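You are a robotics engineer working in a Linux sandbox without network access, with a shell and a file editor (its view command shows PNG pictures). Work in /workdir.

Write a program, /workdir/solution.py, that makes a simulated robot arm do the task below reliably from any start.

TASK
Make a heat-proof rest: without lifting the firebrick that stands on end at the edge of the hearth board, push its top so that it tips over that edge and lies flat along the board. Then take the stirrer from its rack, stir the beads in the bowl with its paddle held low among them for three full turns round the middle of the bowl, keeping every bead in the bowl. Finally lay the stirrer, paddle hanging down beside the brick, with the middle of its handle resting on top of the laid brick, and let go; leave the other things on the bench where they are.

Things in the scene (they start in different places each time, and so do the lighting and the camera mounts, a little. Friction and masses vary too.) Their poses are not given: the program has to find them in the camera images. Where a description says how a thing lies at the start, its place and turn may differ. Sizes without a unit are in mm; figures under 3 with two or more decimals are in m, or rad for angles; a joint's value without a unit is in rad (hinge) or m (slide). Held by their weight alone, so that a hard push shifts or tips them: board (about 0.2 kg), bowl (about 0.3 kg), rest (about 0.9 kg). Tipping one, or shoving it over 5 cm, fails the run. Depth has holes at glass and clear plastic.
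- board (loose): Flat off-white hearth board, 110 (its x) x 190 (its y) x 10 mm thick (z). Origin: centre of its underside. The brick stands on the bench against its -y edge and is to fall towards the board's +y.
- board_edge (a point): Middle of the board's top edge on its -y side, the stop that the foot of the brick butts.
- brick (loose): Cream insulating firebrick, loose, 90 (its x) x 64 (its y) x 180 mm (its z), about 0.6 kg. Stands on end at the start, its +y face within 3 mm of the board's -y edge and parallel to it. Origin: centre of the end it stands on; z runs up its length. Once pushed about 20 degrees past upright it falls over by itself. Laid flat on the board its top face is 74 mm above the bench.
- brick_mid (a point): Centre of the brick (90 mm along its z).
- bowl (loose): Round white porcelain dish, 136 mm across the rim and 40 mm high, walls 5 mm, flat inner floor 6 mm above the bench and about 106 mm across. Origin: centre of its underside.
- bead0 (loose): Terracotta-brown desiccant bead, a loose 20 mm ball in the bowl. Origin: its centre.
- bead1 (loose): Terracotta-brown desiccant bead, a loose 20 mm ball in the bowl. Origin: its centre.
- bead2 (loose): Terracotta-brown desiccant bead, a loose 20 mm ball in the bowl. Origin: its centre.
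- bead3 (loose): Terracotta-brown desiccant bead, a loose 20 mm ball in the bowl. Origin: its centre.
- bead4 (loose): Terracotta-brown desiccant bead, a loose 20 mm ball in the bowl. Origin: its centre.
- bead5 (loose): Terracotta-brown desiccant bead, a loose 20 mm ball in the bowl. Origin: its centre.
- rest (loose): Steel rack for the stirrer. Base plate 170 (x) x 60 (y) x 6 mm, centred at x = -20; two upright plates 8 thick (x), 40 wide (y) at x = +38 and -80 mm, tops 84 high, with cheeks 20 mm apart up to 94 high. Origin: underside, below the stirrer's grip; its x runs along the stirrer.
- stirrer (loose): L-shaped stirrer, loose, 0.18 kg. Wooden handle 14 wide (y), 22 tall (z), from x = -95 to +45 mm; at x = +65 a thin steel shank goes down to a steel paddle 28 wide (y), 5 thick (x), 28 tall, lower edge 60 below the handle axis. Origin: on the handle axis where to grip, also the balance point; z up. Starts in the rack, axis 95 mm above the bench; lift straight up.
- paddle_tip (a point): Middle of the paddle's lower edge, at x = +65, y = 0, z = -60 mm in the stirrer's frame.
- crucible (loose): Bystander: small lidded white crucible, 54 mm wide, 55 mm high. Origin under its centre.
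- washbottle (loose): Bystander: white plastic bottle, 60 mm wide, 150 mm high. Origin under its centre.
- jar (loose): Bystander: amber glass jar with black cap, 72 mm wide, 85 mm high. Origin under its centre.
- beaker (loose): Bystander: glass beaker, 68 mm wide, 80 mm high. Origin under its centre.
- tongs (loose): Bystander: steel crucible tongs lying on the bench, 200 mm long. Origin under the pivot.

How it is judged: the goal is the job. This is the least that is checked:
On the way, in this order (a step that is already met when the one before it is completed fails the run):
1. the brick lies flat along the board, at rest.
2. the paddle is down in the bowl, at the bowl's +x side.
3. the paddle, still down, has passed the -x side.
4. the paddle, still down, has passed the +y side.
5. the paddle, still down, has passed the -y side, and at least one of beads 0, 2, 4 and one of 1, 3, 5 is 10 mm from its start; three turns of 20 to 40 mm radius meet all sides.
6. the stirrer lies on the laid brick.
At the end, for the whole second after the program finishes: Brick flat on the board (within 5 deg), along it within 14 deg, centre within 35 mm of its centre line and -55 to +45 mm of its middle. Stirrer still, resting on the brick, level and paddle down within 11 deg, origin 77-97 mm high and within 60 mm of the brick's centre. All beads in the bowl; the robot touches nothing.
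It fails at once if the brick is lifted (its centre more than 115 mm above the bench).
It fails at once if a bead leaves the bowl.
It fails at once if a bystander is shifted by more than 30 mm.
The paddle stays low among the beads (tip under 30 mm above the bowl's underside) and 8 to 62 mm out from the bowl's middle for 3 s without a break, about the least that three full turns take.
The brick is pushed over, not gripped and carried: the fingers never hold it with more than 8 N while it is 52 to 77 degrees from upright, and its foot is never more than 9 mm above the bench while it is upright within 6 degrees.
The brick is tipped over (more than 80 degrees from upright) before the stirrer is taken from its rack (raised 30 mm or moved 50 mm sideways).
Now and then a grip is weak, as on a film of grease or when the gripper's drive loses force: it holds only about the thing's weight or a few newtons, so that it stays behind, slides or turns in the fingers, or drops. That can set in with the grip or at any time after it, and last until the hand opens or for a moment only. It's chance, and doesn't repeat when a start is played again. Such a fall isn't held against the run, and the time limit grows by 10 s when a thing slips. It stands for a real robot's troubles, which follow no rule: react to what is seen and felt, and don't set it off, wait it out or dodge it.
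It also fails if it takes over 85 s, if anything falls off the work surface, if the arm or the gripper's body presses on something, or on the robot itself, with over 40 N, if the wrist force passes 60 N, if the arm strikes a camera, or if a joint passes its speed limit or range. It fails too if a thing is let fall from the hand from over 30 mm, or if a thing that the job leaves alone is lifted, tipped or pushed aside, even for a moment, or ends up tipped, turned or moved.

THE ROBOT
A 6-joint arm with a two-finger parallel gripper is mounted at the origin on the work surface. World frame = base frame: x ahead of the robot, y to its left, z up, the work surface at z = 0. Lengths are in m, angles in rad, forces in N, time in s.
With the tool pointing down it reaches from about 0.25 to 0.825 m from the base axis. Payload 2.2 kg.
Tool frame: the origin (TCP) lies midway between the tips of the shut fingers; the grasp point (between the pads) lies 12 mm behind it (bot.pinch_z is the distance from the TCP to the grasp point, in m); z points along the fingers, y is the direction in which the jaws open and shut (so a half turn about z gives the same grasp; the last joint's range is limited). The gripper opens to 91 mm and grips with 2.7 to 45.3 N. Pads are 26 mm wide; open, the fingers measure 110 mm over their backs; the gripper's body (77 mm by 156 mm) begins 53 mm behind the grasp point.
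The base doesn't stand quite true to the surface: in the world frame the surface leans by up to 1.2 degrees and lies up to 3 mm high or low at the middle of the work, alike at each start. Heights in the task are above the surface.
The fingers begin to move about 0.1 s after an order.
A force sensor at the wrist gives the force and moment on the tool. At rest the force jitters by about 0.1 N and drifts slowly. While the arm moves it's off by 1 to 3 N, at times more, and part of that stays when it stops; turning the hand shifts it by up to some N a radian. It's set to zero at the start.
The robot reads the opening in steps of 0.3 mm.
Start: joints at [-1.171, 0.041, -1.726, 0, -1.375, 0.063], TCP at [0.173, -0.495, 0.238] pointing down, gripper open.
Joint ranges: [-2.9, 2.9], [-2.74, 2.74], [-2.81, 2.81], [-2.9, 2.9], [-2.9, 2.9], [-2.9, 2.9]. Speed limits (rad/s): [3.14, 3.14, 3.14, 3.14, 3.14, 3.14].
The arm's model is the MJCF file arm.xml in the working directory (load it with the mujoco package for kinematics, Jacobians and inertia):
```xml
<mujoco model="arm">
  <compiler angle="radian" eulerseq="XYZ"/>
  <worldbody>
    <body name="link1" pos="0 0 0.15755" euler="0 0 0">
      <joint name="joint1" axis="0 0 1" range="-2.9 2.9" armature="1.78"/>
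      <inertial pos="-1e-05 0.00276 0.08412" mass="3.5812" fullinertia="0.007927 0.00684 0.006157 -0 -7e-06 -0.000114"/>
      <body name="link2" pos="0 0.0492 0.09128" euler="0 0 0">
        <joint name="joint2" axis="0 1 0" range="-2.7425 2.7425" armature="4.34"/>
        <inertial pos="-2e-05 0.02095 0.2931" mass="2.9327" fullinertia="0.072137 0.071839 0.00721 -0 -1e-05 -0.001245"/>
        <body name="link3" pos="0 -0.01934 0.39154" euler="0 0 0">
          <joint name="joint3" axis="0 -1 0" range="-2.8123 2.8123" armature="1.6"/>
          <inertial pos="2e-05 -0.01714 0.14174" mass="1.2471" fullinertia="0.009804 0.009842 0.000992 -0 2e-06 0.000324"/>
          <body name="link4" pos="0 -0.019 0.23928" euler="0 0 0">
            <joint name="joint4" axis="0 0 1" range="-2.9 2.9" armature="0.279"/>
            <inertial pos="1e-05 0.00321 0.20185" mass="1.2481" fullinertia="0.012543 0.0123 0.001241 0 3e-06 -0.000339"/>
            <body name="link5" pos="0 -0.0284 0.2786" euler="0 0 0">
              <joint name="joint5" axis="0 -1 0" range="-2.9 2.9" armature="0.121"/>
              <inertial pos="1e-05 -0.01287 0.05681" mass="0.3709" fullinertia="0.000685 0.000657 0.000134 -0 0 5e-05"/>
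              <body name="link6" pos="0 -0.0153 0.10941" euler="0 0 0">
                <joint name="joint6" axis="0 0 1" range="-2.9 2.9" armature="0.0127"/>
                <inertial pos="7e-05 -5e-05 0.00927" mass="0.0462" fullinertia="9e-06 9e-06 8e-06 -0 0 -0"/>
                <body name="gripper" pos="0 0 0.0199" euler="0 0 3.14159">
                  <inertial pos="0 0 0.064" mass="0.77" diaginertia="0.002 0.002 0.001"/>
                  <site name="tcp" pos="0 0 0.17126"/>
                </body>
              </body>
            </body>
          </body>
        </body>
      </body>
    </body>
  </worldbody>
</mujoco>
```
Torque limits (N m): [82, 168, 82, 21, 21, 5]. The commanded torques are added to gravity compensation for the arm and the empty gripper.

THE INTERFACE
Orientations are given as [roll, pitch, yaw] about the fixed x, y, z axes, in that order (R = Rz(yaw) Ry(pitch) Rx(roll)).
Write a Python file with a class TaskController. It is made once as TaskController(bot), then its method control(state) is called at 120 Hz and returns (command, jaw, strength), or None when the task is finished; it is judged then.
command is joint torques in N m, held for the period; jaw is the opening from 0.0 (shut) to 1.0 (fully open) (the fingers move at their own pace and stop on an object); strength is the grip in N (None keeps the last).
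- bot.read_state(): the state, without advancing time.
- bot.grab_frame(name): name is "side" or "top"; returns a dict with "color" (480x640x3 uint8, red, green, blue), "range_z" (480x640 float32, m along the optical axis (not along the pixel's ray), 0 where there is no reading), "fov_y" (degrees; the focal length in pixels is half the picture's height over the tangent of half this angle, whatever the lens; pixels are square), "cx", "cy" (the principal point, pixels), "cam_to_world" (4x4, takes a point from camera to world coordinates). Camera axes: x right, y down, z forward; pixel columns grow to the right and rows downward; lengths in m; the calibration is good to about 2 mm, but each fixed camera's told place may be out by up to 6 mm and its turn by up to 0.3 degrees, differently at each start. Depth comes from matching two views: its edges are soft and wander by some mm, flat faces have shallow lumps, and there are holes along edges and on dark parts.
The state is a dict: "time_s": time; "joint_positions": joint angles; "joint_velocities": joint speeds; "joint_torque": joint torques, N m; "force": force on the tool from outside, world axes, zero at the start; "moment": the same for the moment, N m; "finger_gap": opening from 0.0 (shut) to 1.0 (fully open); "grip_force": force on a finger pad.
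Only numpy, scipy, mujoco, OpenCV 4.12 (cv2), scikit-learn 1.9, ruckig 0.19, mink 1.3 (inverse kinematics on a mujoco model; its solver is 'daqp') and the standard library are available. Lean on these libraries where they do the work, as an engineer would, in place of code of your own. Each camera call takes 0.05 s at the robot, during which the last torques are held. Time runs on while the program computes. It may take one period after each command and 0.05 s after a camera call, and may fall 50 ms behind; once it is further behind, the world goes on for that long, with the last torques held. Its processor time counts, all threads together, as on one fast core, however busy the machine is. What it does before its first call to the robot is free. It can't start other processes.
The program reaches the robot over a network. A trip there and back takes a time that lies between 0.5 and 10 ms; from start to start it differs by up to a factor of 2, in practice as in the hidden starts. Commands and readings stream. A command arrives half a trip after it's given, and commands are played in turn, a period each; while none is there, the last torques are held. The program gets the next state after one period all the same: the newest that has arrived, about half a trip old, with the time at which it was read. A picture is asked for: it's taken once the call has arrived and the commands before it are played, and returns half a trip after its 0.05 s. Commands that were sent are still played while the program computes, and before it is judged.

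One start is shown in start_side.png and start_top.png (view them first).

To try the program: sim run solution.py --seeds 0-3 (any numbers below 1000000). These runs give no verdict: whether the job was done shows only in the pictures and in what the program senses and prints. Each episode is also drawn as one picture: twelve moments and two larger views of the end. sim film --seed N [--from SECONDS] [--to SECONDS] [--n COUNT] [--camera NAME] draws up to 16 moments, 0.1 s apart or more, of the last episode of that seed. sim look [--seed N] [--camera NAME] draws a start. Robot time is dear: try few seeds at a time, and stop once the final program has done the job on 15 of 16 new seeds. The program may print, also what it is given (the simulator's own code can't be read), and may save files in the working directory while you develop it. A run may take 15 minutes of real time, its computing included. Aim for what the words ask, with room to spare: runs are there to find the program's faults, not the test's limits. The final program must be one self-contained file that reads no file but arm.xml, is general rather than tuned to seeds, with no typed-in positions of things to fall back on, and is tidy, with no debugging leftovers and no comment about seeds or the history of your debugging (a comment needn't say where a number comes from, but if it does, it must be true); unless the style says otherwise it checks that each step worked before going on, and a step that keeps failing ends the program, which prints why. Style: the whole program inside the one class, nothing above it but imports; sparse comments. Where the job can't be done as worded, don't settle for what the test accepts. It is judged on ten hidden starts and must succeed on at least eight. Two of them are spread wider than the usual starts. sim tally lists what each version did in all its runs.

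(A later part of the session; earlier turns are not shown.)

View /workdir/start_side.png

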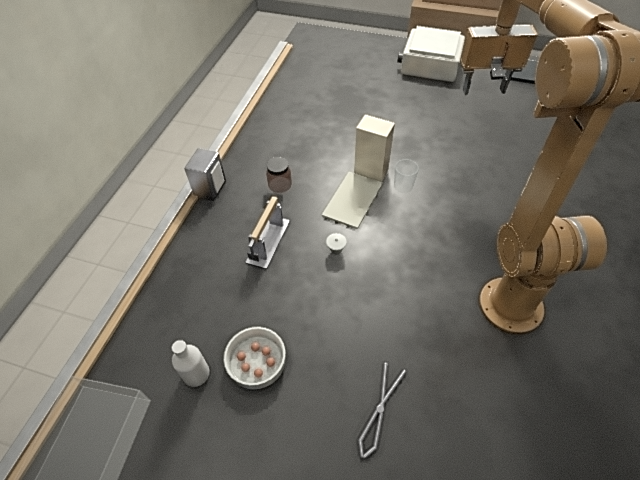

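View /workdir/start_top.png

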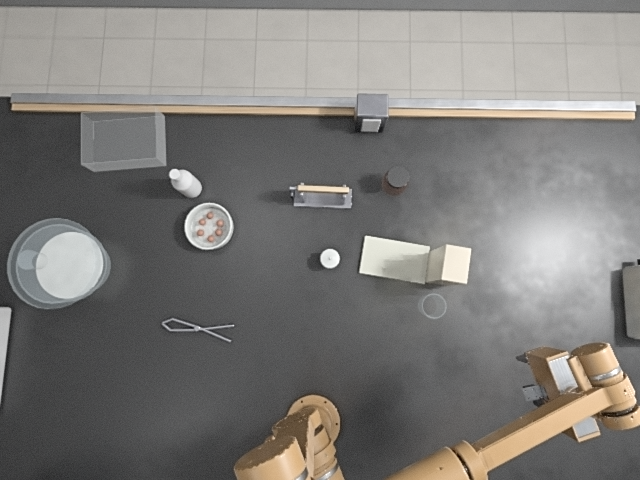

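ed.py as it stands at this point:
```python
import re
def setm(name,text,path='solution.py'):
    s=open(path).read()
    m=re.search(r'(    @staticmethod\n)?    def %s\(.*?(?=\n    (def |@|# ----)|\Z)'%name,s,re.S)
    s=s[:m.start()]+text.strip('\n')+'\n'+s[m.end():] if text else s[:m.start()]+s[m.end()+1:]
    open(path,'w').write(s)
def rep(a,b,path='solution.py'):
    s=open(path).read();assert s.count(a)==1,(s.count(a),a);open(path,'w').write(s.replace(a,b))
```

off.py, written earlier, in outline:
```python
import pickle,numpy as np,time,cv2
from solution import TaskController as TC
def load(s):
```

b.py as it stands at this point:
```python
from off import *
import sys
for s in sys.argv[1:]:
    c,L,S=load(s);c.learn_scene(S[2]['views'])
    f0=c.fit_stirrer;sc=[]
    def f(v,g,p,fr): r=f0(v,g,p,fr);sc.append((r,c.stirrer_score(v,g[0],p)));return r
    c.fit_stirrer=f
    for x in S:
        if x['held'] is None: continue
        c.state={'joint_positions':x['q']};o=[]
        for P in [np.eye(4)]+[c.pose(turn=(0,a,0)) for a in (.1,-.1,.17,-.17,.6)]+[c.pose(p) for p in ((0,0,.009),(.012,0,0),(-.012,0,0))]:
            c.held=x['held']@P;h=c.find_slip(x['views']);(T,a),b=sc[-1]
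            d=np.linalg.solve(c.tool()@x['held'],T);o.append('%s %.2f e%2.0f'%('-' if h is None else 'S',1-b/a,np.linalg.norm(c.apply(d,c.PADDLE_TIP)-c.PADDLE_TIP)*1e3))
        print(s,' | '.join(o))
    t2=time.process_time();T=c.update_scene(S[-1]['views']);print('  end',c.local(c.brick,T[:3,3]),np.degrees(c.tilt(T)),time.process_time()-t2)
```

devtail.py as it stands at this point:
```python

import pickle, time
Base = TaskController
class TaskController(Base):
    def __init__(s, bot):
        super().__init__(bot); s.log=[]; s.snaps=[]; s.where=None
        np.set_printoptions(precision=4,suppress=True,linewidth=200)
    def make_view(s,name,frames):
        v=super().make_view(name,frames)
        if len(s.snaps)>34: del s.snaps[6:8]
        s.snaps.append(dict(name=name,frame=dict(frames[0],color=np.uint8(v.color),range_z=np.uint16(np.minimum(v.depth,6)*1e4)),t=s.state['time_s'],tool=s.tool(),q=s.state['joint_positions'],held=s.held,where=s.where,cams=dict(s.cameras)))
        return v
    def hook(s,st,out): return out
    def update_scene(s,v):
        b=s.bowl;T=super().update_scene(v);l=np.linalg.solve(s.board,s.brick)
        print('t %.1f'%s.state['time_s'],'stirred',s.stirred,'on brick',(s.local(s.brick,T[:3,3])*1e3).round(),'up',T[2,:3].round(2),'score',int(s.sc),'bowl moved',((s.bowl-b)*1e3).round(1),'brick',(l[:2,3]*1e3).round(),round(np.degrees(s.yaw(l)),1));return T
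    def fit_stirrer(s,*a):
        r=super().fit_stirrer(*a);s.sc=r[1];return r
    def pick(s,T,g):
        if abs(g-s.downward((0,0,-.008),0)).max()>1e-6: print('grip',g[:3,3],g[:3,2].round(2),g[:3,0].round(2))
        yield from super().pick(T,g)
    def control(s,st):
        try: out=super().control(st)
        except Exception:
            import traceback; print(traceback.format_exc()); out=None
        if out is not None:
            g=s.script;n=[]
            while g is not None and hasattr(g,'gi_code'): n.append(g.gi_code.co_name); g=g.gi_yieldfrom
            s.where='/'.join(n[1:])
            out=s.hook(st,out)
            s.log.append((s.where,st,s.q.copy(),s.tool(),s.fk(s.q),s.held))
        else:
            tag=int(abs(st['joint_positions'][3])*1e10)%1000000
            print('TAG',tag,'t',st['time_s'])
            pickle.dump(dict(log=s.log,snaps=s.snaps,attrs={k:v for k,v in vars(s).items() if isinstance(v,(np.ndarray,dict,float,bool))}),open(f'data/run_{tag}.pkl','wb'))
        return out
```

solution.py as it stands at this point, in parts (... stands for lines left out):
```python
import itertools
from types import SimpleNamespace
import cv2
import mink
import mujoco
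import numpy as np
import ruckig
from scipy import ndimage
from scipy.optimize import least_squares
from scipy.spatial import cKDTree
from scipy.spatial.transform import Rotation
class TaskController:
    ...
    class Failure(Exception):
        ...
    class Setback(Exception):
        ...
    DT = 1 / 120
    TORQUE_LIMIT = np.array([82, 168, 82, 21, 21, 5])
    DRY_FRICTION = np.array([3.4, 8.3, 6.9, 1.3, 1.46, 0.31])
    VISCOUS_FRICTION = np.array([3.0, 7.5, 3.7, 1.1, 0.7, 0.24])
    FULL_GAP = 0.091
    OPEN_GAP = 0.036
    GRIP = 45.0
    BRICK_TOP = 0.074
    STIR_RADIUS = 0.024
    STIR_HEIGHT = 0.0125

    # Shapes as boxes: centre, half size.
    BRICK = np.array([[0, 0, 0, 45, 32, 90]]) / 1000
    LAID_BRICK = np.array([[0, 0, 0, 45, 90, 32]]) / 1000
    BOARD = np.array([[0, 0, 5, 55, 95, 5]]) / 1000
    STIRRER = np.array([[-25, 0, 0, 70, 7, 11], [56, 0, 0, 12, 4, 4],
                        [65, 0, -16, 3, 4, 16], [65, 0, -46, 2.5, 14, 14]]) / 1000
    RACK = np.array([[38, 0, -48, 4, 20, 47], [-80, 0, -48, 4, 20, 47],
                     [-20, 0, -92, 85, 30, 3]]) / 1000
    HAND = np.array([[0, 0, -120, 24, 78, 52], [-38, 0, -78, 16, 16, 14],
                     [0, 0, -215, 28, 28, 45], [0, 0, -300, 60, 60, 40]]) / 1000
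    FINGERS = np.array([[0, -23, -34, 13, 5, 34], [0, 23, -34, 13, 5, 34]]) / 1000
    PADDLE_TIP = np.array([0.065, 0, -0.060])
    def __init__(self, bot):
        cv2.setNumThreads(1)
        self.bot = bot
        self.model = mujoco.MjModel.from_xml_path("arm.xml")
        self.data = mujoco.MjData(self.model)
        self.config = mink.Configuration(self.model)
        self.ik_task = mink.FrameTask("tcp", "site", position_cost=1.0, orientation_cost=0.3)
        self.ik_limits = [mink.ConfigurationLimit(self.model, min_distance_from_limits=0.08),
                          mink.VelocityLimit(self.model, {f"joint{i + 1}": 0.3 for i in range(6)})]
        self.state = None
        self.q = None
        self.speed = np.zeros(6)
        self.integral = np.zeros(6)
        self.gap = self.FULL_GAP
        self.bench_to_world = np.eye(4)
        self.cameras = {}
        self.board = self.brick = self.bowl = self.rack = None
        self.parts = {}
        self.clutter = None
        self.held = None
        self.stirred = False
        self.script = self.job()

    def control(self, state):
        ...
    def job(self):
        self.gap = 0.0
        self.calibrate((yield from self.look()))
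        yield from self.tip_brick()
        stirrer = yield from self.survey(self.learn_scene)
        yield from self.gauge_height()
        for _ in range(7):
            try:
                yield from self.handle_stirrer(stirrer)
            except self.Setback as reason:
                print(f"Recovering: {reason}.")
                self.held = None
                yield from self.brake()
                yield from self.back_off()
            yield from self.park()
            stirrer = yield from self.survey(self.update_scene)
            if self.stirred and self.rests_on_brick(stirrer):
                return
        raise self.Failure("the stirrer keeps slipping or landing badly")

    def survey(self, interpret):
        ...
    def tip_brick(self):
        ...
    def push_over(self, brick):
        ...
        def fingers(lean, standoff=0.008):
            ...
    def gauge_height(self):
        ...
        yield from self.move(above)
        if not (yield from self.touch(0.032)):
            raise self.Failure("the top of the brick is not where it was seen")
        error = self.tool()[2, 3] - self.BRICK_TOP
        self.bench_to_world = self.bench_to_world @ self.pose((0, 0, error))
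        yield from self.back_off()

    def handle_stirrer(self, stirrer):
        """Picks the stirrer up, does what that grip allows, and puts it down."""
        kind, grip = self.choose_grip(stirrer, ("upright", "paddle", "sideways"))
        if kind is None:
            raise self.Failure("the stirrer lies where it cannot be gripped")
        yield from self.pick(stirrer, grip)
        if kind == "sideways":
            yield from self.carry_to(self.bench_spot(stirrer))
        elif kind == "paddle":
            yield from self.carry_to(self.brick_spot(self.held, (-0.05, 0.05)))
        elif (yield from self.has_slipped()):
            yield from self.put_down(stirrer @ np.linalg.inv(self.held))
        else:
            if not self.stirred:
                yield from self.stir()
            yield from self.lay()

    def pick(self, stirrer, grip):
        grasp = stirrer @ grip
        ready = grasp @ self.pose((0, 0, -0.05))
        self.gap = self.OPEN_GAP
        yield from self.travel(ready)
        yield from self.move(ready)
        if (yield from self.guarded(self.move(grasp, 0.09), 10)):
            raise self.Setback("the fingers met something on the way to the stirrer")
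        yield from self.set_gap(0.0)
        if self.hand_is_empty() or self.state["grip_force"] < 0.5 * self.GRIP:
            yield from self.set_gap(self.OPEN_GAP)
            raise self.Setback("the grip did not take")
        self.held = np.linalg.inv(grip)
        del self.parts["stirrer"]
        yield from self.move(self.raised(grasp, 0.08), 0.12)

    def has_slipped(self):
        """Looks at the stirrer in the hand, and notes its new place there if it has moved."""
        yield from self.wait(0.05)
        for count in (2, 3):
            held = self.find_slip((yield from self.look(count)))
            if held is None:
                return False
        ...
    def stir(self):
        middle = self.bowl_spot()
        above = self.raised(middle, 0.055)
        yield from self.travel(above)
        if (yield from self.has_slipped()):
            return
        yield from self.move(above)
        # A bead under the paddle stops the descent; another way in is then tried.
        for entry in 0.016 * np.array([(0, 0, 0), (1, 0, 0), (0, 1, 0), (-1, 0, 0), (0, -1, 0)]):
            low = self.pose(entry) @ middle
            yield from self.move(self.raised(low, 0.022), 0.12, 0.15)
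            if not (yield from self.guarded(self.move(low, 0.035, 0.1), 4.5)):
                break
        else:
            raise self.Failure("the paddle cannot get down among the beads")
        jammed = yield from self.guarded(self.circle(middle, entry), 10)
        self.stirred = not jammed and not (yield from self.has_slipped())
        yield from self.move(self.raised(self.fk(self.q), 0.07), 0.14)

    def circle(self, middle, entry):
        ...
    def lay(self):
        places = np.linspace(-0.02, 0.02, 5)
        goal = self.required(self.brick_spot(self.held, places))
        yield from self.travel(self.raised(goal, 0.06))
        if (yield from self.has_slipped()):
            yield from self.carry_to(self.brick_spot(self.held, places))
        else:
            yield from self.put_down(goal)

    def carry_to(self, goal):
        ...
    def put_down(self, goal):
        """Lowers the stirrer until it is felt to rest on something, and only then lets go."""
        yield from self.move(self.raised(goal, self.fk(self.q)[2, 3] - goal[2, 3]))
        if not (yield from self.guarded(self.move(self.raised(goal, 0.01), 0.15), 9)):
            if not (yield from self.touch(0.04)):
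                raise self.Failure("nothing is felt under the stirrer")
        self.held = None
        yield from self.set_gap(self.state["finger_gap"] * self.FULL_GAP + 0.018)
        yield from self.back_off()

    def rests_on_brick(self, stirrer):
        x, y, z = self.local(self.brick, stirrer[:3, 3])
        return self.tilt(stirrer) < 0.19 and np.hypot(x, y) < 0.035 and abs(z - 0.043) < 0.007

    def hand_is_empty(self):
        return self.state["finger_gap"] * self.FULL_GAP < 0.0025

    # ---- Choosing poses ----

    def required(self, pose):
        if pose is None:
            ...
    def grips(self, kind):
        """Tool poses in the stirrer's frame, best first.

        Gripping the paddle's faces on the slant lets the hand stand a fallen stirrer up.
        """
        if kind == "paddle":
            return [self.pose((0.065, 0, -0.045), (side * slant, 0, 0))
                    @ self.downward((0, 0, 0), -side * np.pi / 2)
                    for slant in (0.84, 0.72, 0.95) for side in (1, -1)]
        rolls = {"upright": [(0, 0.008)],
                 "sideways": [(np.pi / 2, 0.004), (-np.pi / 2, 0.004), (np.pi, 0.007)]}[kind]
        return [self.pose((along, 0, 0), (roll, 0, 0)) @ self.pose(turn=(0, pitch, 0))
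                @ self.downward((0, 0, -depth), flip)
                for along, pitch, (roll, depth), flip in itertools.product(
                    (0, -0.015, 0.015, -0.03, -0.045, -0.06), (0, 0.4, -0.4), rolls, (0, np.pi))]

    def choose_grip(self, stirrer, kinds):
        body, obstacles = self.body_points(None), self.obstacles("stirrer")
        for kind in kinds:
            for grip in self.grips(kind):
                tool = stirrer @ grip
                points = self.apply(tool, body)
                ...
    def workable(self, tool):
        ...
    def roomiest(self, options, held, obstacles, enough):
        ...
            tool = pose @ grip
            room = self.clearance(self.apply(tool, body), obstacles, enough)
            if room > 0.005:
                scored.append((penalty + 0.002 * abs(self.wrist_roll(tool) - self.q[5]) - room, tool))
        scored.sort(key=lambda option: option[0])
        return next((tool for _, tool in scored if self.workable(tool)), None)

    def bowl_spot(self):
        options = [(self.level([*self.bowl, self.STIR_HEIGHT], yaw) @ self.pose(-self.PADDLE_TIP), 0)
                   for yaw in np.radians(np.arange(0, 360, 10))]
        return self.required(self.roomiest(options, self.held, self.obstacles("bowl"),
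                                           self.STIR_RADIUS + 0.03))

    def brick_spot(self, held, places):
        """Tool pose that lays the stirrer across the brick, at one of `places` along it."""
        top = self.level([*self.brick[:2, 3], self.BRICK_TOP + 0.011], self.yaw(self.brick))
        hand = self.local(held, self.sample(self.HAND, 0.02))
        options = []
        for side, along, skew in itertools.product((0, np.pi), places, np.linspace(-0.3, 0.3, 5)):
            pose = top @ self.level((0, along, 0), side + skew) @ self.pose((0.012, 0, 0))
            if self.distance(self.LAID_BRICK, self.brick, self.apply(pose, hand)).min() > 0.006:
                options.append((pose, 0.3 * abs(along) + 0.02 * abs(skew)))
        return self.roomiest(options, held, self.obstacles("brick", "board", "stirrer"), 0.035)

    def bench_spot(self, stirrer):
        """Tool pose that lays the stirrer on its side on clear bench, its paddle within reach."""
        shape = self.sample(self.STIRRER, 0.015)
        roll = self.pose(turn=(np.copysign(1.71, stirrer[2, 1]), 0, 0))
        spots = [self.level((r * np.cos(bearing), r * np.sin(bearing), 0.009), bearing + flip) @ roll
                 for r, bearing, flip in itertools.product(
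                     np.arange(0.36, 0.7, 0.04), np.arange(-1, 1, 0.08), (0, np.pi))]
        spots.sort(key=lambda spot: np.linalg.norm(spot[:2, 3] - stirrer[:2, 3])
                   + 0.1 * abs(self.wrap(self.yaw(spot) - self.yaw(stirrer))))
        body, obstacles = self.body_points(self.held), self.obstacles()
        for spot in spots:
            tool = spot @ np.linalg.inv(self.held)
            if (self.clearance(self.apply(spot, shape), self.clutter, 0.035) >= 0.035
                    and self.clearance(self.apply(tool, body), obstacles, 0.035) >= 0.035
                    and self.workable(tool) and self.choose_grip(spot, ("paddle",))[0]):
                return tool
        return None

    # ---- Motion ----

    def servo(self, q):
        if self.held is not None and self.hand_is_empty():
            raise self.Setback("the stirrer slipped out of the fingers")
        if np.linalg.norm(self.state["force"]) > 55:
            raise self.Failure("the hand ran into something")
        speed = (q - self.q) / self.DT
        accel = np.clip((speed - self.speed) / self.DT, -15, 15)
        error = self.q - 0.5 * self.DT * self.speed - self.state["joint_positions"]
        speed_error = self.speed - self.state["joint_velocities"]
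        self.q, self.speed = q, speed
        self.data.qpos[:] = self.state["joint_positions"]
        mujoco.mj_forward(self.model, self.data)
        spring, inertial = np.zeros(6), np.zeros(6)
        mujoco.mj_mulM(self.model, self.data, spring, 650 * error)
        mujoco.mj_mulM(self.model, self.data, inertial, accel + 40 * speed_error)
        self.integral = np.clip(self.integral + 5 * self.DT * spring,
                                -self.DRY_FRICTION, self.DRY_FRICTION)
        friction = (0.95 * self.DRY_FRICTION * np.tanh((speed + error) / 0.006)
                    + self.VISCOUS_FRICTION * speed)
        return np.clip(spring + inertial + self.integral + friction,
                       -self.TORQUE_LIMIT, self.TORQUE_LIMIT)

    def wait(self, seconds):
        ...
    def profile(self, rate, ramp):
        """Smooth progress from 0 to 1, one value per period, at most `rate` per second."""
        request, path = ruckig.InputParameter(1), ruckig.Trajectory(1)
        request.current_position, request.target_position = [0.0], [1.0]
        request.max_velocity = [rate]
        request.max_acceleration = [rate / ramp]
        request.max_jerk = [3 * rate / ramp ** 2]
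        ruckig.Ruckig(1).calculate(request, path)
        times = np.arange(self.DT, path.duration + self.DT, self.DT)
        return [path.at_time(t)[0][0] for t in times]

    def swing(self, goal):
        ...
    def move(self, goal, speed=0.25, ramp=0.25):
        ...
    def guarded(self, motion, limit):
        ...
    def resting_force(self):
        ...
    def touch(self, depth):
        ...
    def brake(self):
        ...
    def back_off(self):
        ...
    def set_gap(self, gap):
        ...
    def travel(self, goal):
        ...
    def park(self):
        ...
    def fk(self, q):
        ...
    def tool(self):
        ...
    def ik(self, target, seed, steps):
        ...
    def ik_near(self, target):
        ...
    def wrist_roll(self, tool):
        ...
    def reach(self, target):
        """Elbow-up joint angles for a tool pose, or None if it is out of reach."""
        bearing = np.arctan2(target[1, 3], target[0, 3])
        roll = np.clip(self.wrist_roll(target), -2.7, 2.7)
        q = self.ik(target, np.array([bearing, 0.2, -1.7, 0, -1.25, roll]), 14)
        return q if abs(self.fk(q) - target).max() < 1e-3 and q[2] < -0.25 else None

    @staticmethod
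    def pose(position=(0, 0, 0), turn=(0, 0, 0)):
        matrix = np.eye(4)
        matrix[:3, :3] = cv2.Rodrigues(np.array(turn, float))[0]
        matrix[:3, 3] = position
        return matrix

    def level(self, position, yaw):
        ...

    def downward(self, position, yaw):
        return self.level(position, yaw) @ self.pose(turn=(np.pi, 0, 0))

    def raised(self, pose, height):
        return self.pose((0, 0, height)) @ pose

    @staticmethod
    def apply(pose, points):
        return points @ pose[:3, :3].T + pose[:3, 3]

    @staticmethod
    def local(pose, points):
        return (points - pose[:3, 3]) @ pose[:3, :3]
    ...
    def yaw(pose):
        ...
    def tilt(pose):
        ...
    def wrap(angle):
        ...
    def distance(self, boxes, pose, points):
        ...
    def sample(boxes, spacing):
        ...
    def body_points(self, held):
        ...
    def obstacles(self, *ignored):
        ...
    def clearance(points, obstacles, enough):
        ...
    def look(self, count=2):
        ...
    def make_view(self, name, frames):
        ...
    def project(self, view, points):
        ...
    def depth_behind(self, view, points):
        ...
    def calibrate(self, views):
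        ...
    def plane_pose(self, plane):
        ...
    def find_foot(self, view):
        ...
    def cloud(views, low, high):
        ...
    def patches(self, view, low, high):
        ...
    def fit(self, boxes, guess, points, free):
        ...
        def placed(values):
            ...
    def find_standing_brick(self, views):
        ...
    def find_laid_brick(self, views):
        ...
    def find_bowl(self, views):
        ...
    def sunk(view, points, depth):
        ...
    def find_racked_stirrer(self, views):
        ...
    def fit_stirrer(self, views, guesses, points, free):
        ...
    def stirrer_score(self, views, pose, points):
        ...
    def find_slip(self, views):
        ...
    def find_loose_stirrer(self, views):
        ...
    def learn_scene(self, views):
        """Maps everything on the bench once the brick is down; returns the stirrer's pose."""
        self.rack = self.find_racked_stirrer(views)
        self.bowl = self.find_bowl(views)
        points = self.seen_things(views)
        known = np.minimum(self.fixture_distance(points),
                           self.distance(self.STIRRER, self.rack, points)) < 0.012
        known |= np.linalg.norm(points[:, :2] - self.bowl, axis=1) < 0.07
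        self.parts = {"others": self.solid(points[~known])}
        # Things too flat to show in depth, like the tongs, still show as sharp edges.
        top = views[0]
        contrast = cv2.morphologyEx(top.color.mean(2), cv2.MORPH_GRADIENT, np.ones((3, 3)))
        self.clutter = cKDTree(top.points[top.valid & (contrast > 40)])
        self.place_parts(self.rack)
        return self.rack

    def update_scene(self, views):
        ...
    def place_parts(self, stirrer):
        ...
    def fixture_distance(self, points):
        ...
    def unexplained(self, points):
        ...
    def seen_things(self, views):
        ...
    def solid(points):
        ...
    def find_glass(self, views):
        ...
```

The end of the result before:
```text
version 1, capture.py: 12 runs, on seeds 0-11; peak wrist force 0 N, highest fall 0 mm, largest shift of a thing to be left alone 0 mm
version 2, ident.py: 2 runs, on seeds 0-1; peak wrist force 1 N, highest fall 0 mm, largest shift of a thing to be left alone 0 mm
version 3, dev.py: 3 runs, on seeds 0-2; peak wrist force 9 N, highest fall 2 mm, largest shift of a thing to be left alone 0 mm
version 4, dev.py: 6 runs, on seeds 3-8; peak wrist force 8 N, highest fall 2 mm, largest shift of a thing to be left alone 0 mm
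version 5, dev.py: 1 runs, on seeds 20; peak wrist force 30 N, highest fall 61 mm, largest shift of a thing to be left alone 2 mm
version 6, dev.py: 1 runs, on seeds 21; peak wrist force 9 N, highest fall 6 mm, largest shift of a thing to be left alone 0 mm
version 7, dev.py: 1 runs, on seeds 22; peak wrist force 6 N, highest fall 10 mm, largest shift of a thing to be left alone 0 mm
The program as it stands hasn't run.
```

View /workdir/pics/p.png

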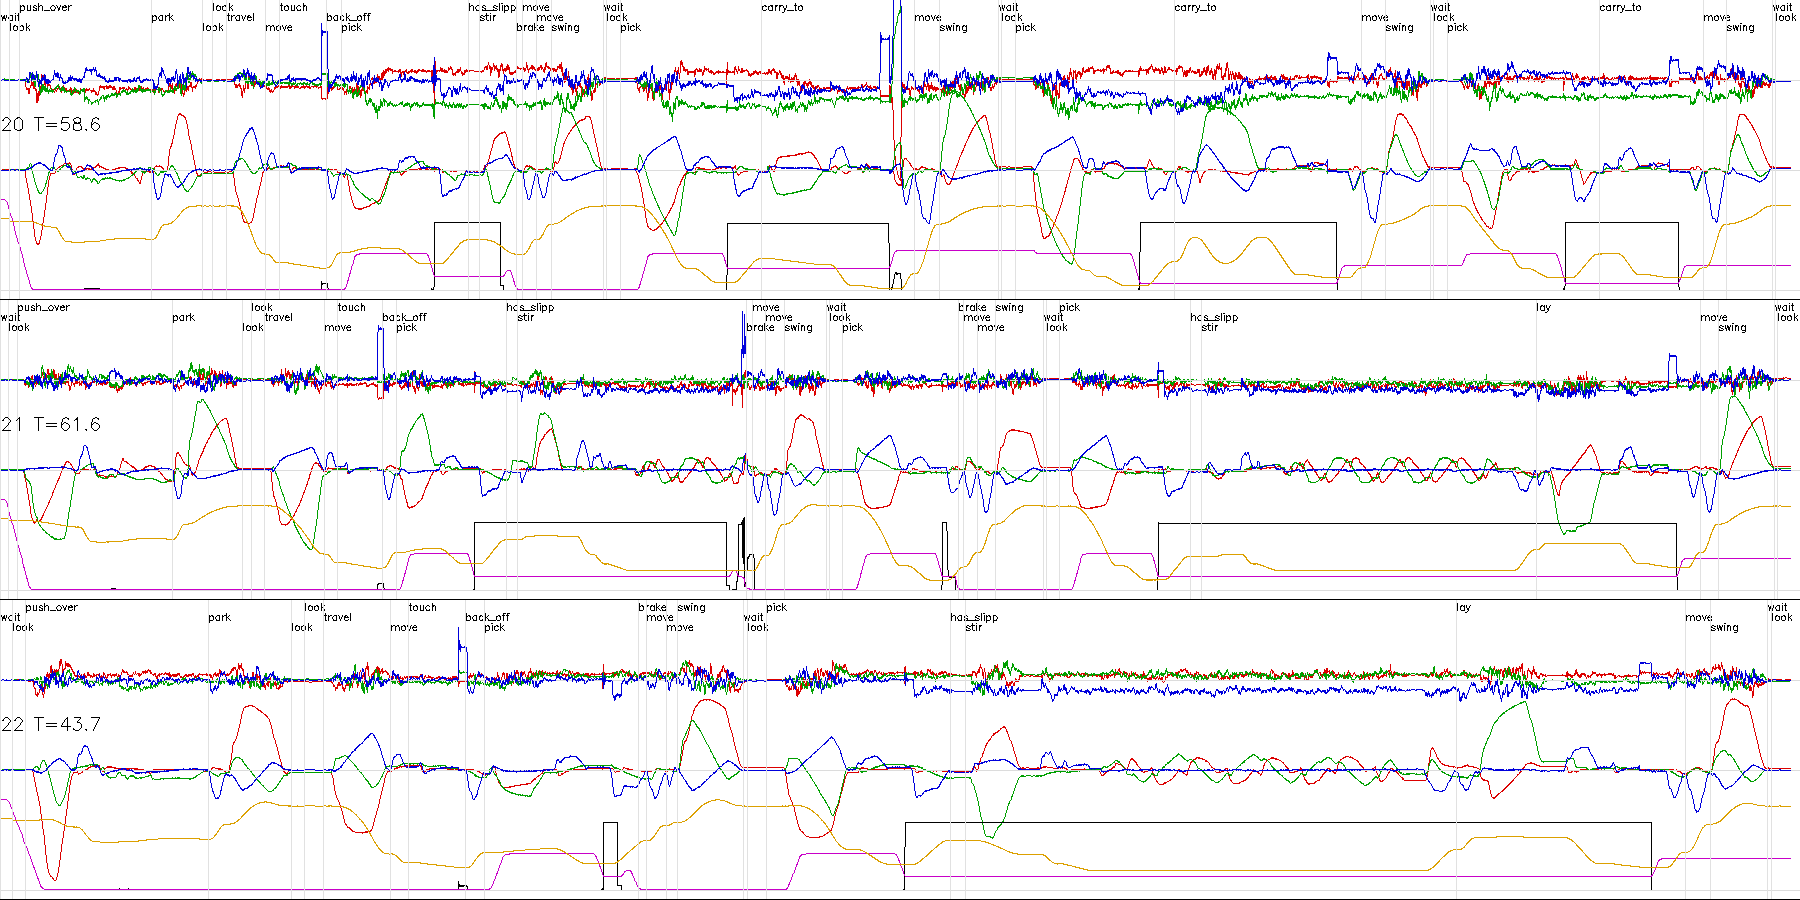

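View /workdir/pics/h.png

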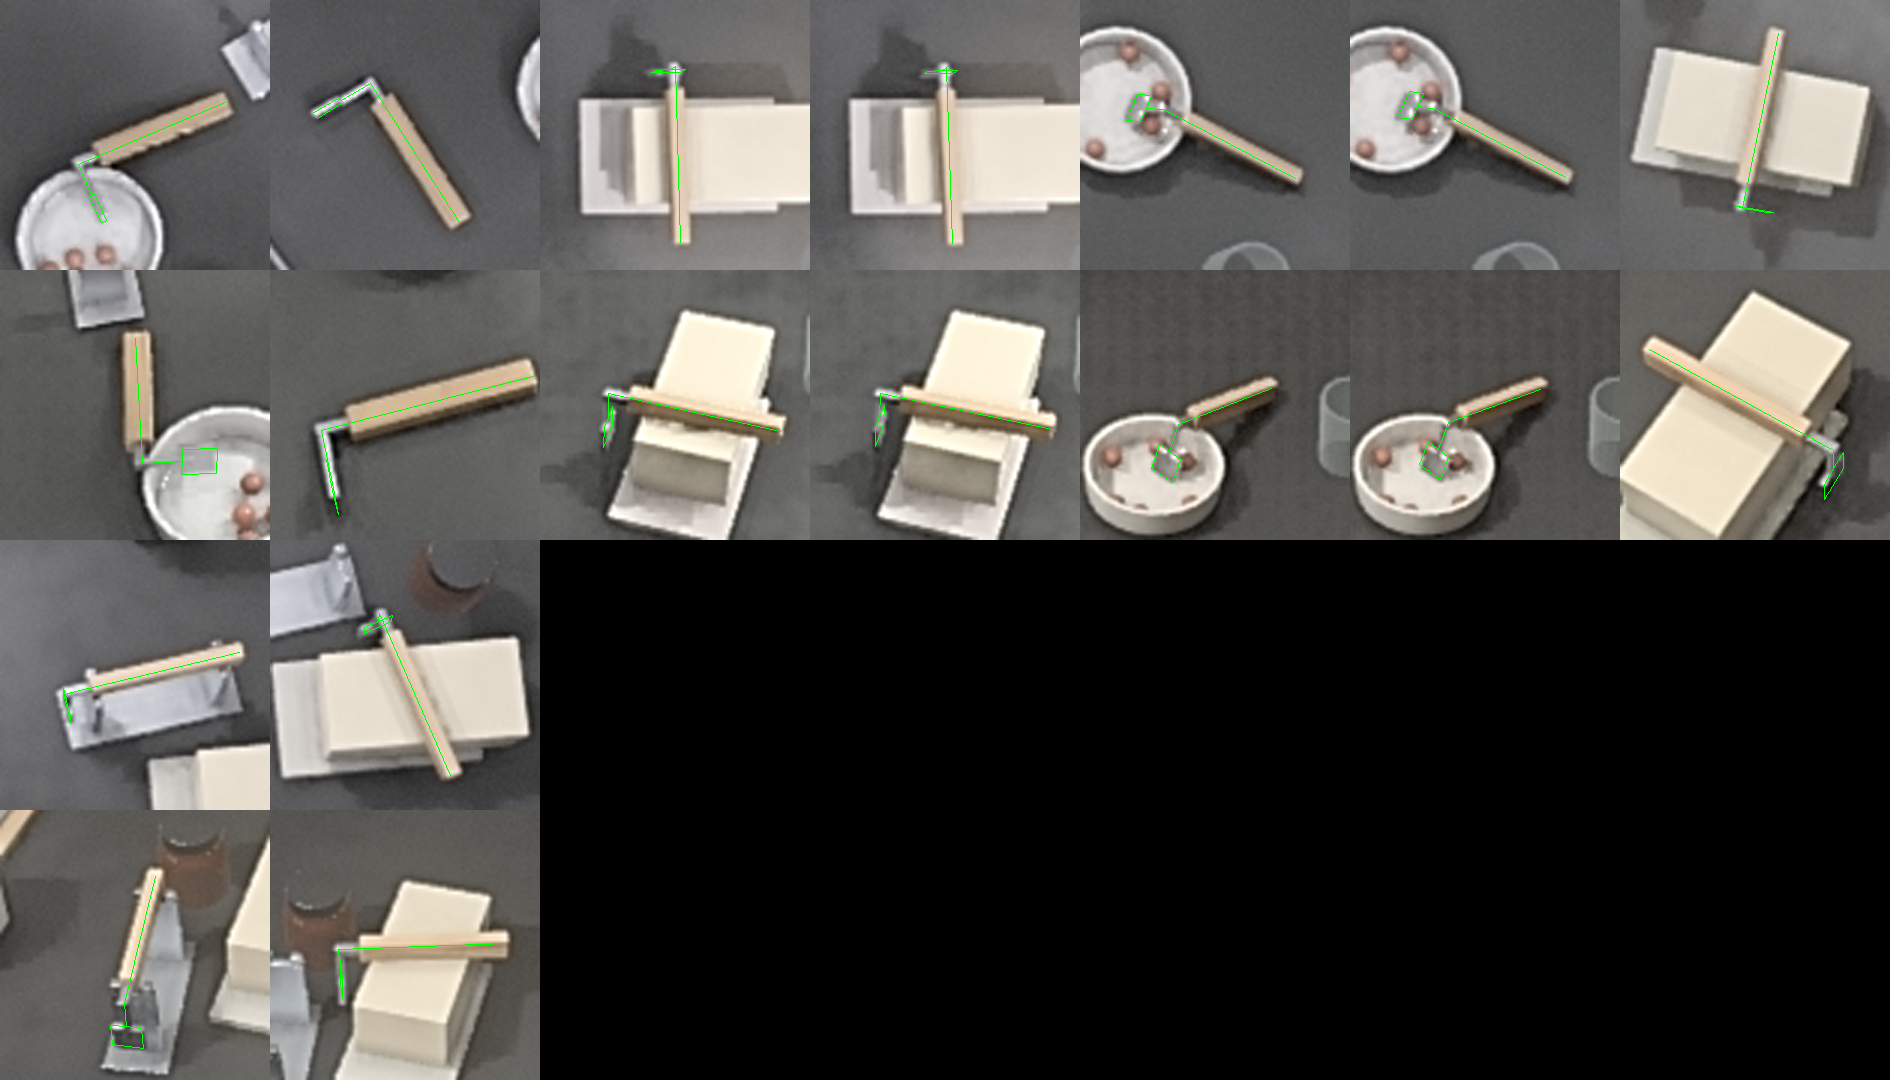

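```bash
cd /workdir; python - <<'E'
import pickle,numpy as np
np.set_printoptions(precision=1,suppress=True)
L=pickle.load(open('data/run-s21.pkl','rb'))['log']
for l in L[::4]:
    t=l[1]['time_s']
    if 24.95<t<26.1 or 32.3<t<33.1: print('%.2f'%t,l[0][-28:],'%.1f %.1f'%(l[1]['finger_gap']*91,l[1]['grip_force']),l[1]['force'],'%.1f'%(l[3][2,3]*1e3))
E
```

```text
24.97 handle_stirrer/stir/guarded 13.8 45.0 [-1.1 -0.2 -1.4] 64.6
25.00 handle_stirrer/stir/guarded 13.8 45.0 [-1.3 -0.2 -1.1] 64.6
25.03 handle_stirrer/stir/guarded 13.8 2.8 [-0.1 -0.3 -2.1] 64.6
25.07 handle_stirrer/stir/guarded 13.8 2.7 [-0.7 -0.3 -1.2] 64.6
25.10 handle_stirrer/stir/guarded 13.8 2.7 [-0.6 -0.  -1.7] 64.5
25.13 handle_stirrer/stir/guarded 14.1 0.0 [-0.9 -0.1 -0.2] 64.5
25.17 handle_stirrer/stir/guarded 15.8 0.0 [-0.9  0.2 -0. ] 64.7
25.20 handle_stirrer/stir/guarded 17.9 0.0 [-0.3  0.1 -0. ] 64.8
25.23 handle_stirrer/stir/guarded 18.9 0.0 [-0.2 -0.1 -0.6] 64.8
25.27 handle_stirrer/stir/guarded 19.5 0.3 [-1.6 -0.4  0. ] 64.8
25.30 handle_stirrer/stir/guarded 19.9 0.1 [-1.6  0.2 -0.2] 64.7
25.33 handle_stirrer/stir/guarded 19.9 0.3 [-1.9  0.8  0.2] 64.7
25.37 handle_stirrer/stir/guarded 18.2 0.9 [-1.3  0.3  0.4] 64.7
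25.40 handle_stirrer/stir/guarded 15.5 5.4 [-1.3 -0.4 -0.2] 64.6
25.43 handle_stirrer/stir/guarded 13.5 43.9 [-0.5 -0.7 -0.2] 64.6
25.47 handle_stirrer/stir/guarded 13.1 43.8 [-0.4 -0.6 -0.6] 64.5
25.50 handle_stirrer/stir/guarded 13.1 43.7 [-0.5 -0.1 -0.9] 64.4
25.53 handle_stirrer/stir/guarded 13.1 43.7 [-0.7  0.  -1. ] 64.3
25.57 handle_stirrer/stir/guarded 12.8 34.1 [-1.9  0.7  6.9] 64.7
25.60 handle_stirrer/stir/guarded 12.8 18.6 [-1.5 -0.   3.8] 65.2
25.63 handle_stirrer/stir/guarded 9.8 30.6 [ 1.3  0.4 10.9] 65.4
25.67 handle_stirrer/stir/guarded 4.7 4.0 [ 1.5 -0.3  5.7] 65.9
25.70 brake 2.4 7.1 [ 1.2 -0.3  3.1] 65.7
25.73 brake 1.3 16.9 [-0.6 -1.1  1.1] 65.0
25.77 brake 1.0 21.5 [-0.7  0.3  1.3] 64.4
25.80 brake 1.0 22.6 [-1.   0.1  1.1] 64.2
25.83 brake 0.7 23.5 [-1.6  0.1  1.3] 64.1
25.87 brake 0.7 23.7 [-1.2  0.1  1. ] 64.1
25.90 back_off/move 0.7 23.8 [-1.1 -0.2  0.9] 64.1
25.93 back_off/move 0.7 23.9 [-0.9  0.4  0.7] 64.1
25.97 back_off/move 0.7 20.0 [-1.6  0.4 -1.5] 64.4
26.00 back_off/move 0.3 0.1 [-1.5  0.3 -0.7] 66.2
26.03 back_off/move 0.3 0.0 [-1.3 -0.2 -0.7] 69.9
26.07 back_off/move 0.3 0.0 [-1.1  0.2 -0.3] 74.8
32.33 irrer/pick/pick/set_gap/wait 26.6 0.0 [-0.9 -0.2 -0. ] 33.1
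32.36 irrer/pick/pick/set_gap/wait 23.2 0.0 [-0.9 -0.1  0.1] 33.1
32.39 irrer/pick/pick/set_gap/wait 19.5 0.0 [-0.9 -0.1 -0.1] 33.1
32.42 irrer/pick/pick/set_gap/wait 15.8 0.4 [-1.  -0.1  0.2] 33.1
32.46 irrer/pick/pick/set_gap/wait 13.8 44.9 [-0.6 -0.1  0.9] 33.1
32.49 irrer/pick/pick/set_gap/wait 13.8 44.8 [-1.1  0.   1.1] 33.1
32.52 irrer/pick/pick/set_gap/wait 13.8 44.8 [-1.   0.   1.1] 33.1
32.56 andle_stirrer/pick/pick/move 13.8 44.8 [-1.  0.  1.] 33.1
32.59 andle_stirrer/pick/pick/move 13.8 44.8 [-1.   0.1  1.1] 33.1
32.62 andle_stirrer/pick/pick/move 13.8 25.3 [-0.8  0.1  0.5] 33.1
32.66 andle_stirrer/pick/pick/move 13.8 11.0 [-0.8  0.2 -1.6] 33.2
32.69 andle_stirrer/pick/pick/move 13.8 8.8 [-0.6 -0.1 -1.1] 34.1
32.73 andle_stirrer/pick/pick/move 13.8 8.4 [-0.6 -0.2 -1. ] 35.6
32.76 andle_stirrer/pick/pick/move 13.8 8.3 [-0.5 -0.3 -1.1] 37.9
32.79 andle_stirrer/pick/pick/move 13.8 8.2 [-0.4  0.3 -0.9] 40.8
32.83 andle_stirrer/pick/pick/move 13.8 8.2 [-0.5 -0.3 -0.8] 44.2
32.86 andle_stirrer/pick/pick/move 13.8 8.2 [-0.6 -0.1 -1.2] 48.1
32.89 andle_stirrer/pick/pick/move 13.8 8.2 [-0.8  0.  -1.1] 52.2
32.92 andle_stirrer/pick/pick/move 9.1 0.0 [-0.6 -0.3 -0.2] 56.3
32.96 andle_stirrer/pick/pick/move 4.4 0.0 [-1.   0.2  0.1] 60.4
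32.99 brake 2.4 0.0 [-0.7 -0.4  0.6] 64.4
33.02 brake 1.0 0.0 [-0.1  0.2  1. ] 68.4
33.06 brake 0.7 0.0 [-0.6  0.3  0.1] 71.5
33.09 brake 0.3 0.0 [-1.2  0.   0.2] 73.8
```

```bash
cd /workdir; cat > e4.py <<'E'
from ed import *
rep('''        kind, grip = self.choose_grip(stirrer, ("upright", "paddle", "sideways"))
        if kind is None:
            raise self.Failure("the stirrer lies where it cannot be gripped")
''','''        for kind, stirrer in (("upright", self.squared(seen)), ("paddle", seen),
                              ("sideways", self.squared(seen))):
            grip = self.choose_grip(stirrer, kind)
            if grip is not None:
                break
        else:
            raise self.Failure("the stirrer lies where it cannot be gripped")
''')
rep('''handle_stirrer(self, stirrer):
        """Picks the stirrer up, does what that grip allows, and puts it down."""''','''handle_stirrer(self, seen):
        """Picks the stirrer up, does what that grip allows, and puts it down.

        A fallen stirrer is stood on the brick by its paddle, ready for an upright grip.
        If the paddle is out of reach, it is first moved to clear bench.
        """''')
rep('''        if self.hand_is_empty() or self.state["grip_force"] < 0.5 * self.GRIP:
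            yield from self.set_gap(self.OPEN_GAP)
            raise self.Setback("the grip did not take")
        self.held = np.linalg.inv(grip)
        del self.parts["stirrer"]
        yield from self.move(self.raised(grasp, 0.08), 0.12)
''','''        self.held = np.linalg.inv(grip)
        del self.parts["stirrer"]
        for torque in self.move(self.raised(grasp, 0.08), 0.12):
            yield torque
            if self.grip_is_weak():
                yield from self.brake()
                yield from self.guarded(self.move(grasp, 0.09, 0.1), 10)
                self.held = None
                yield from self.set_gap(self.OPEN_GAP)
                raise self.Setback("the grip is weak")
''')
rep('''        self.stirred = not jammed and not (yield from self.has_slipped())
''','''        slipped = yield from self.has_slipped()
        self.stirred = not jammed and not slipped and abs(self.opening() - 0.014) < 0.002
''')
rep('self.set_gap(self.state["finger_gap"] * self.FULL_GAP + 0.018)','self.set_gap(self.opening() + 0.018)')
setm('rests_on_brick','''
    def rests_on_brick(self, stirrer):
        x, y, z = self.local(self.brick, stirrer[:3, 3])
        return (self.tilt(self.squared(stirrer)) < 0.12 and np.hypot(x, y) < 0.035
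                and abs(z - 0.043) < 0.007)
''')
setm('hand_is_empty','''
    def beads_have_moved(self, views):
        beads = self.find_beads(views)
        if len(beads) < len(self.beads):
            raise self.Failure(f"only {len(beads)} beads are seen in the bowl")
        return (cKDTree(self.beads).query(beads)[0] > 0.007).sum() >= 2

    def opening(self):
        return self.state["finger_gap"] * self.FULL_GAP

    def grip_is_weak(self):
        return self.held is not None and self.state["grip_force"] < 0.6 * self.GRIP
''')
rep("self.held is not None and self.hand_is_empty()","self.held is not None and self.opening() < 0.0025")
rep('''self.rests_on_brick(stirrer):
                return
''','''self.rests_on_brick(stirrer):
                self.stirred = yield from self.survey(self.beads_have_moved)
                if self.stirred:
                    return
''')
rep('''        rolls = {"upright": [(0, 0.008)],
                 "sideways": [(np.pi / 2, 0.004), (-np.pi / 2, 0.004), (np.pi, 0.007)]}[kind]
''','''        rolls, depths = (((0,), (0.008, 0.005)) if kind == "upright"
                         else ((np.pi / 2, -np.pi / 2), (0.005, 0.002)))
''')
rep('''for along, pitch, (roll, depth), flip in itertools.product(
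                    (0, -0.015, 0.015, -0.03, -0.045, -0.06), (0, 0.4, -0.4), rolls, (0, np.pi))]''','''for along, pitch, roll, depth, flip in itertools.product(
                    (0, -0.015, 0.015, -0.03, -0.05), (0, 0.4, -0.4), rolls, depths, (0, np.pi))]''')
setm('choose_grip','''
    def squared(self, stirrer):
        """The pose without any small roll about the handle, which the pads take out anyway."""
        roll = self.wrap(4 * np.arctan2(stirrer[2, 1], stirrer[2, 2])) / 4
        return stirrer @ self.pose(turn=(-roll, 0, 0)) if abs(roll) < 0.28 else stirrer

    def choose_grip(self, stirrer, kind):
        body, obstacles = self.body_points(None), self.obstacles("stirrer", "brick", "board")
        for grip in self.grips(kind):
            tool = stirrer @ grip
            if tool[2, 2] > -0.55:
                continue
            points = self.apply(tool, body)
            headroom = min(points[:, 2].min(), self.distance(self.BOARD, self.board, points).min(),
                           self.distance(self.LAID_BRICK, self.brick, points).min())
            if (headroom > 0.001 and self.clearance(points, obstacles, 0.006) >= 0.006
                    and self.workable(tool)
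                    and (kind != "paddle"
                         or self.brick_spot(np.linalg.inv(grip), self.BRICK_ENDS) is not None)):
                return grip
        return None
''')
rep("self.brick_spot(self.held, (-0.05, 0.05))","self.brick_spot(self.held, self.BRICK_ENDS)")
rep("    BRICK_TOP = 0.074\n","    BRICK_TOP = 0.074\n    BRICK_MIDDLE = (-0.02, -0.01, 0, 0.01, 0.02)\n    BRICK_ENDS = (-0.05, 0.05)\n")
rep("        places = np.linspace(-0.02, 0.02, 5)\n","")
rep("self.required(self.brick_spot(self.held, places))","self.required(self.brick_spot(self.held, self.BRICK_MIDDLE))")
rep("self.carry_to(self.brick_spot(self.held, places))","self.carry_to(self.brick_spot(self.held, self.BRICK_MIDDLE))")
setm('roomiest','''
    def roomiest(self, options, held, obstacles, sway=0.0):
        """The workable tool pose with the most room, from (stirrer pose, penalty) pairs."""
        body, grip = self.body_points(held), np.linalg.inv(held)
        scored = []
        for pose, penalty in options:
            tool = pose @ grip
            room = self.clearance(self.apply(tool, body), obstacles, sway + 0.03) - sway
            wrist_travel = abs(self.wrist_roll(tool) - self.q[5])
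            if room > 0.003:
                scored.append((penalty + 0.002 * wrist_travel - room, tool))
        scored.sort(key=lambda option: option[0])
        return next((tool for _, tool in scored if self.workable(tool)), None)
''')
setm('bowl_spot','''
    def bowl_spot(self):
        """Tool pose that holds the paddle low in the middle of the bowl."""
        middle = [*self.bowl, self.STIR_HEIGHT]
        options = [(self.level(middle, yaw) @ self.pose(-self.PADDLE_TIP), 0)
                   for yaw in np.radians(np.arange(0, 360, 10))]
        return self.roomiest(options, self.held, self.obstacles("bowl"), self.STIR_RADIUS)
''')
rep("middle = self.bowl_spot()","middle = self.required(self.bowl_spot())")
rep('"board", "stirrer"), 0.035)','"board", "stirrer"))')
setm('bench_spot','''
    def bench_spot(self, stirrer):
        """Tool pose that lays the stirrer on its side on clear bench, its paddle within reach."""
        side = np.sign(stirrer[2, 1])
        spots = [self.level((r * np.cos(bearing), r * np.sin(bearing), 0.014), bearing + flip)
                 @ self.pose(turn=(side * np.pi / 2, 0, 0))
                 for r, bearing, flip in itertools.product(
                     np.arange(0.36, 0.7, 0.04), np.arange(-0.7, 0.9, 0.08), (0, np.pi))]
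        spots.sort(key=lambda spot: np.linalg.norm(spot[:2, 3] - stirrer[:2, 3])
                   + 0.1 * abs(self.wrap(self.yaw(spot) - self.yaw(stirrer))))
        shape = self.sample(self.STIRRER, 0.015)
        body, obstacles = self.body_points(self.held), self.obstacles()
        for spot in spots:
            tool = spot @ np.linalg.inv(self.held)
            settled = self.raised(spot, -0.005) @ self.pose(turn=(side * 0.14, 0, 0))
            if (self.clearance(self.apply(spot, shape), self.clutter, 0.035) >= 0.035
                    and self.clearance(self.apply(tool, body), obstacles, 0.035) >= 0.035
                    and self.workable(tool) and self.choose_grip(settled, "paddle") is not None):
                return tool
        return None
''')
rep('''        request, path = ruckig''','''        if self.grip_is_weak():
            ramp *= 2
        request, path = ruckig''')
rep('''    @staticmethod
    def sunk(''','''    def find_beads(self, views):
        """Places of the beads relative to the bowl's centre, from peaks of redness."""
        plan = np.dstack(np.mgrid[-32:33, -32:33]) * 0.002
        pixels = self.project(views[0], np.dstack([plan + self.bowl, np.full((65, 65), 0.016)]))[0]
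        red, green = (ndimage.map_coordinates(views[0].color[..., c], pixels, order=1)
                      for c in (0, 1))
        redness = ndimage.gaussian_filter(1 - green / np.maximum(red, 1), 2)
        redness -= np.percentile(redness, 25)
        redness[np.linalg.norm(plan, axis=2) > 0.056] = 0
        beads = []
        while redness.max() > 0.07 and len(beads) < 6:
            beads.append(plan.reshape(-1, 2)[redness.argmax()])
            redness[np.linalg.norm(plan - beads[-1], axis=2) < 0.016] = 0
        return np.reshape(beads, (-1, 2))

    @staticmethod
    def sunk(''')
rep('''        points = self.seen_things(views)
''','''        self.beads = self.find_beads(views)
        points = self.seen_things(views)
''')
rep("self.bowl = self.rack = None","self.bowl = self.beads = self.rack = None")
rep("    def fit_stirrer(s","""    def beads_have_moved(s,v):
        b=s.find_beads(v);print('beads',len(s.beads),len(b),(cKDTree(s.beads).query(b)[0]*1e3).round());return super().beads_have_moved(v)
    def fit_stirrer(s""",'devtail.py')
E
python e4.py; cat > b.py <<'E'
from off import *
from scipy.spatial import cKDTree
import sys
for s in sys.argv[1:]:
    c,L,S=load(s);v=S[2]['views'];c.learn_scene(v);c.q=S[2]['q']
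    def end(v):
        p=c.local(c.board,c.cloud(v,.006,.014));p=p[(abs(p[:,0])<.04)&(p[:,1]>.085)&(p[:,1]<.125)];return round(1e3*(2*np.median(p[:,1])-.085),1)
    b=c.find_beads(S[-1]['views']);print(s,'board end',end(S[1]['views']),end(v),'beads',np.hypot(*c.beads.T).round(3),np.hypot(*b.T).round(3),cKDTree(c.beads).query(b)[0].round(3))
    for x in [x for x in S if x['t']>14 and x['held'] is None]:
        T=c.update_scene(x['views']);g=[c.choose_grip(P,k) for k,P in (('upright',c.squared(T)),('paddle',T),('sideways',c.squared(T)))];print('    ',[None if a is None else a[:3,3] for a in g])
print([(r,c.workable(c.downward((r,0,.087),1.5))) for r in (.25,.28,.3,.76,.78,.8,.82,.84)])
E
python b.py 3 4 5 6 7 8 20 21 22
```

```text
3 board end 97.1 106.9 beads [0.034 0.033 0.034 0.029 0.029 0.033] [0.049 0.04  0.051 0.048 0.042 0.053] [0.022 0.007 0.02  0.02  0.01  0.023]
     [array([ 0.   ,  0.   , -0.005]), array([ 0.065,  0.   , -0.045]), None]
4 board end 94.0 104.6 beads [0.034 0.037 0.034 0.031 0.029 0.03 ] [0.053 0.043 0.044 0.051 0.048 0.051] [0.024 0.018 0.01  0.02  0.02  0.02 ]
     [array([ 0.   ,  0.   , -0.008]), None, None]
5 board end 95.2 107.0 beads [0.03  0.033 0.038 0.03  0.036 0.031] [0.045 0.05  0.052 0.047 0.052 0.05 ] [0.014 0.017 0.026 0.013 0.016 0.014]
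     [array([ 0.   ,  0.   , -0.008]), None, None]
6 board end 97.1 105.7 beads [0.029 0.035 0.034 0.032 0.03  0.028] [0.049 0.05  0.049 0.051 0.049 0.044] [0.014 0.023 0.016 0.021 0.025 0.016]
     [array([ 0.   ,  0.   , -0.008]), None, None]
7 board end 96.8 108.5 beads [0.027 0.035 0.028 0.031 0.033 0.034] [0.049 0.049 0.05  0.044 0.05  0.039] [0.016 0.017 0.026 0.018 0.027 0.006]
     [array([ 0.   ,  0.   , -0.008]), array([ 0.065,  0.   , -0.045]), None]
8 board end 95.7 109.0 beads [0.028 0.034 0.03  0.033 0.03  0.03 ] [0.051 0.049 0.042 0.04  0.05  0.051] [0.022 0.026 0.012 0.012 0.028 0.021]
     [array([ 0.   ,  0.   , -0.008]), array([ 0.065,  0.   , -0.045]), None]
20 board end 97.1 110.6 beads [0.037 0.035 0.035 0.036 0.03  0.034] [0.051 0.037 0.049 0.052 0.025 0.018] [0.027 0.014 0.016 0.016 0.014 0.014]
     [None, None, array([ 0.   , -0.005, -0.   ])]
     [None, array([ 0.065,  0.   , -0.045]), array([ 0.   , -0.005, -0.   ])]
     [array([ 0.   ,  0.   , -0.008]), array([ 0.065,  0.   , -0.045]), None]
     [array([ 0.   ,  0.   , -0.008]), array([ 0.065,  0.   , -0.045]), None]
21 board end 95.1 102.3 beads [0.032 0.032 0.03  0.03  0.032 0.032] [0.049 0.051 0.048 0.047 0.043 0.05 ] [0.018 0.024 0.023 0.016 0.011 0.024]
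     [array([ 0.   ,  0.   , -0.008]), None, None]
     [array([ 0.   ,  0.   , -0.008]), None, None]
     [array([ 0.   ,  0.   , -0.008]), array([ 0.065,  0.   , -0.045]), None]
22 board end 95.2 108.2 beads [0.032 0.035 0.034 0.03  0.032 0.03 ] [0.055 0.051 0.048 0.044 0.051 0.051] [0.028 0.018 0.023 0.009 0.026 0.023]
     [array([ 0.   ,  0.   , -0.008]), None, None]
     [array([ 0.   ,  0.   , -0.008]), None, None]
[(0.25, True), (0.28, True), (0.3, True), (0.76, True), (0.78, True), (0.8, True), (0.82, True), (0.84, True)]
```

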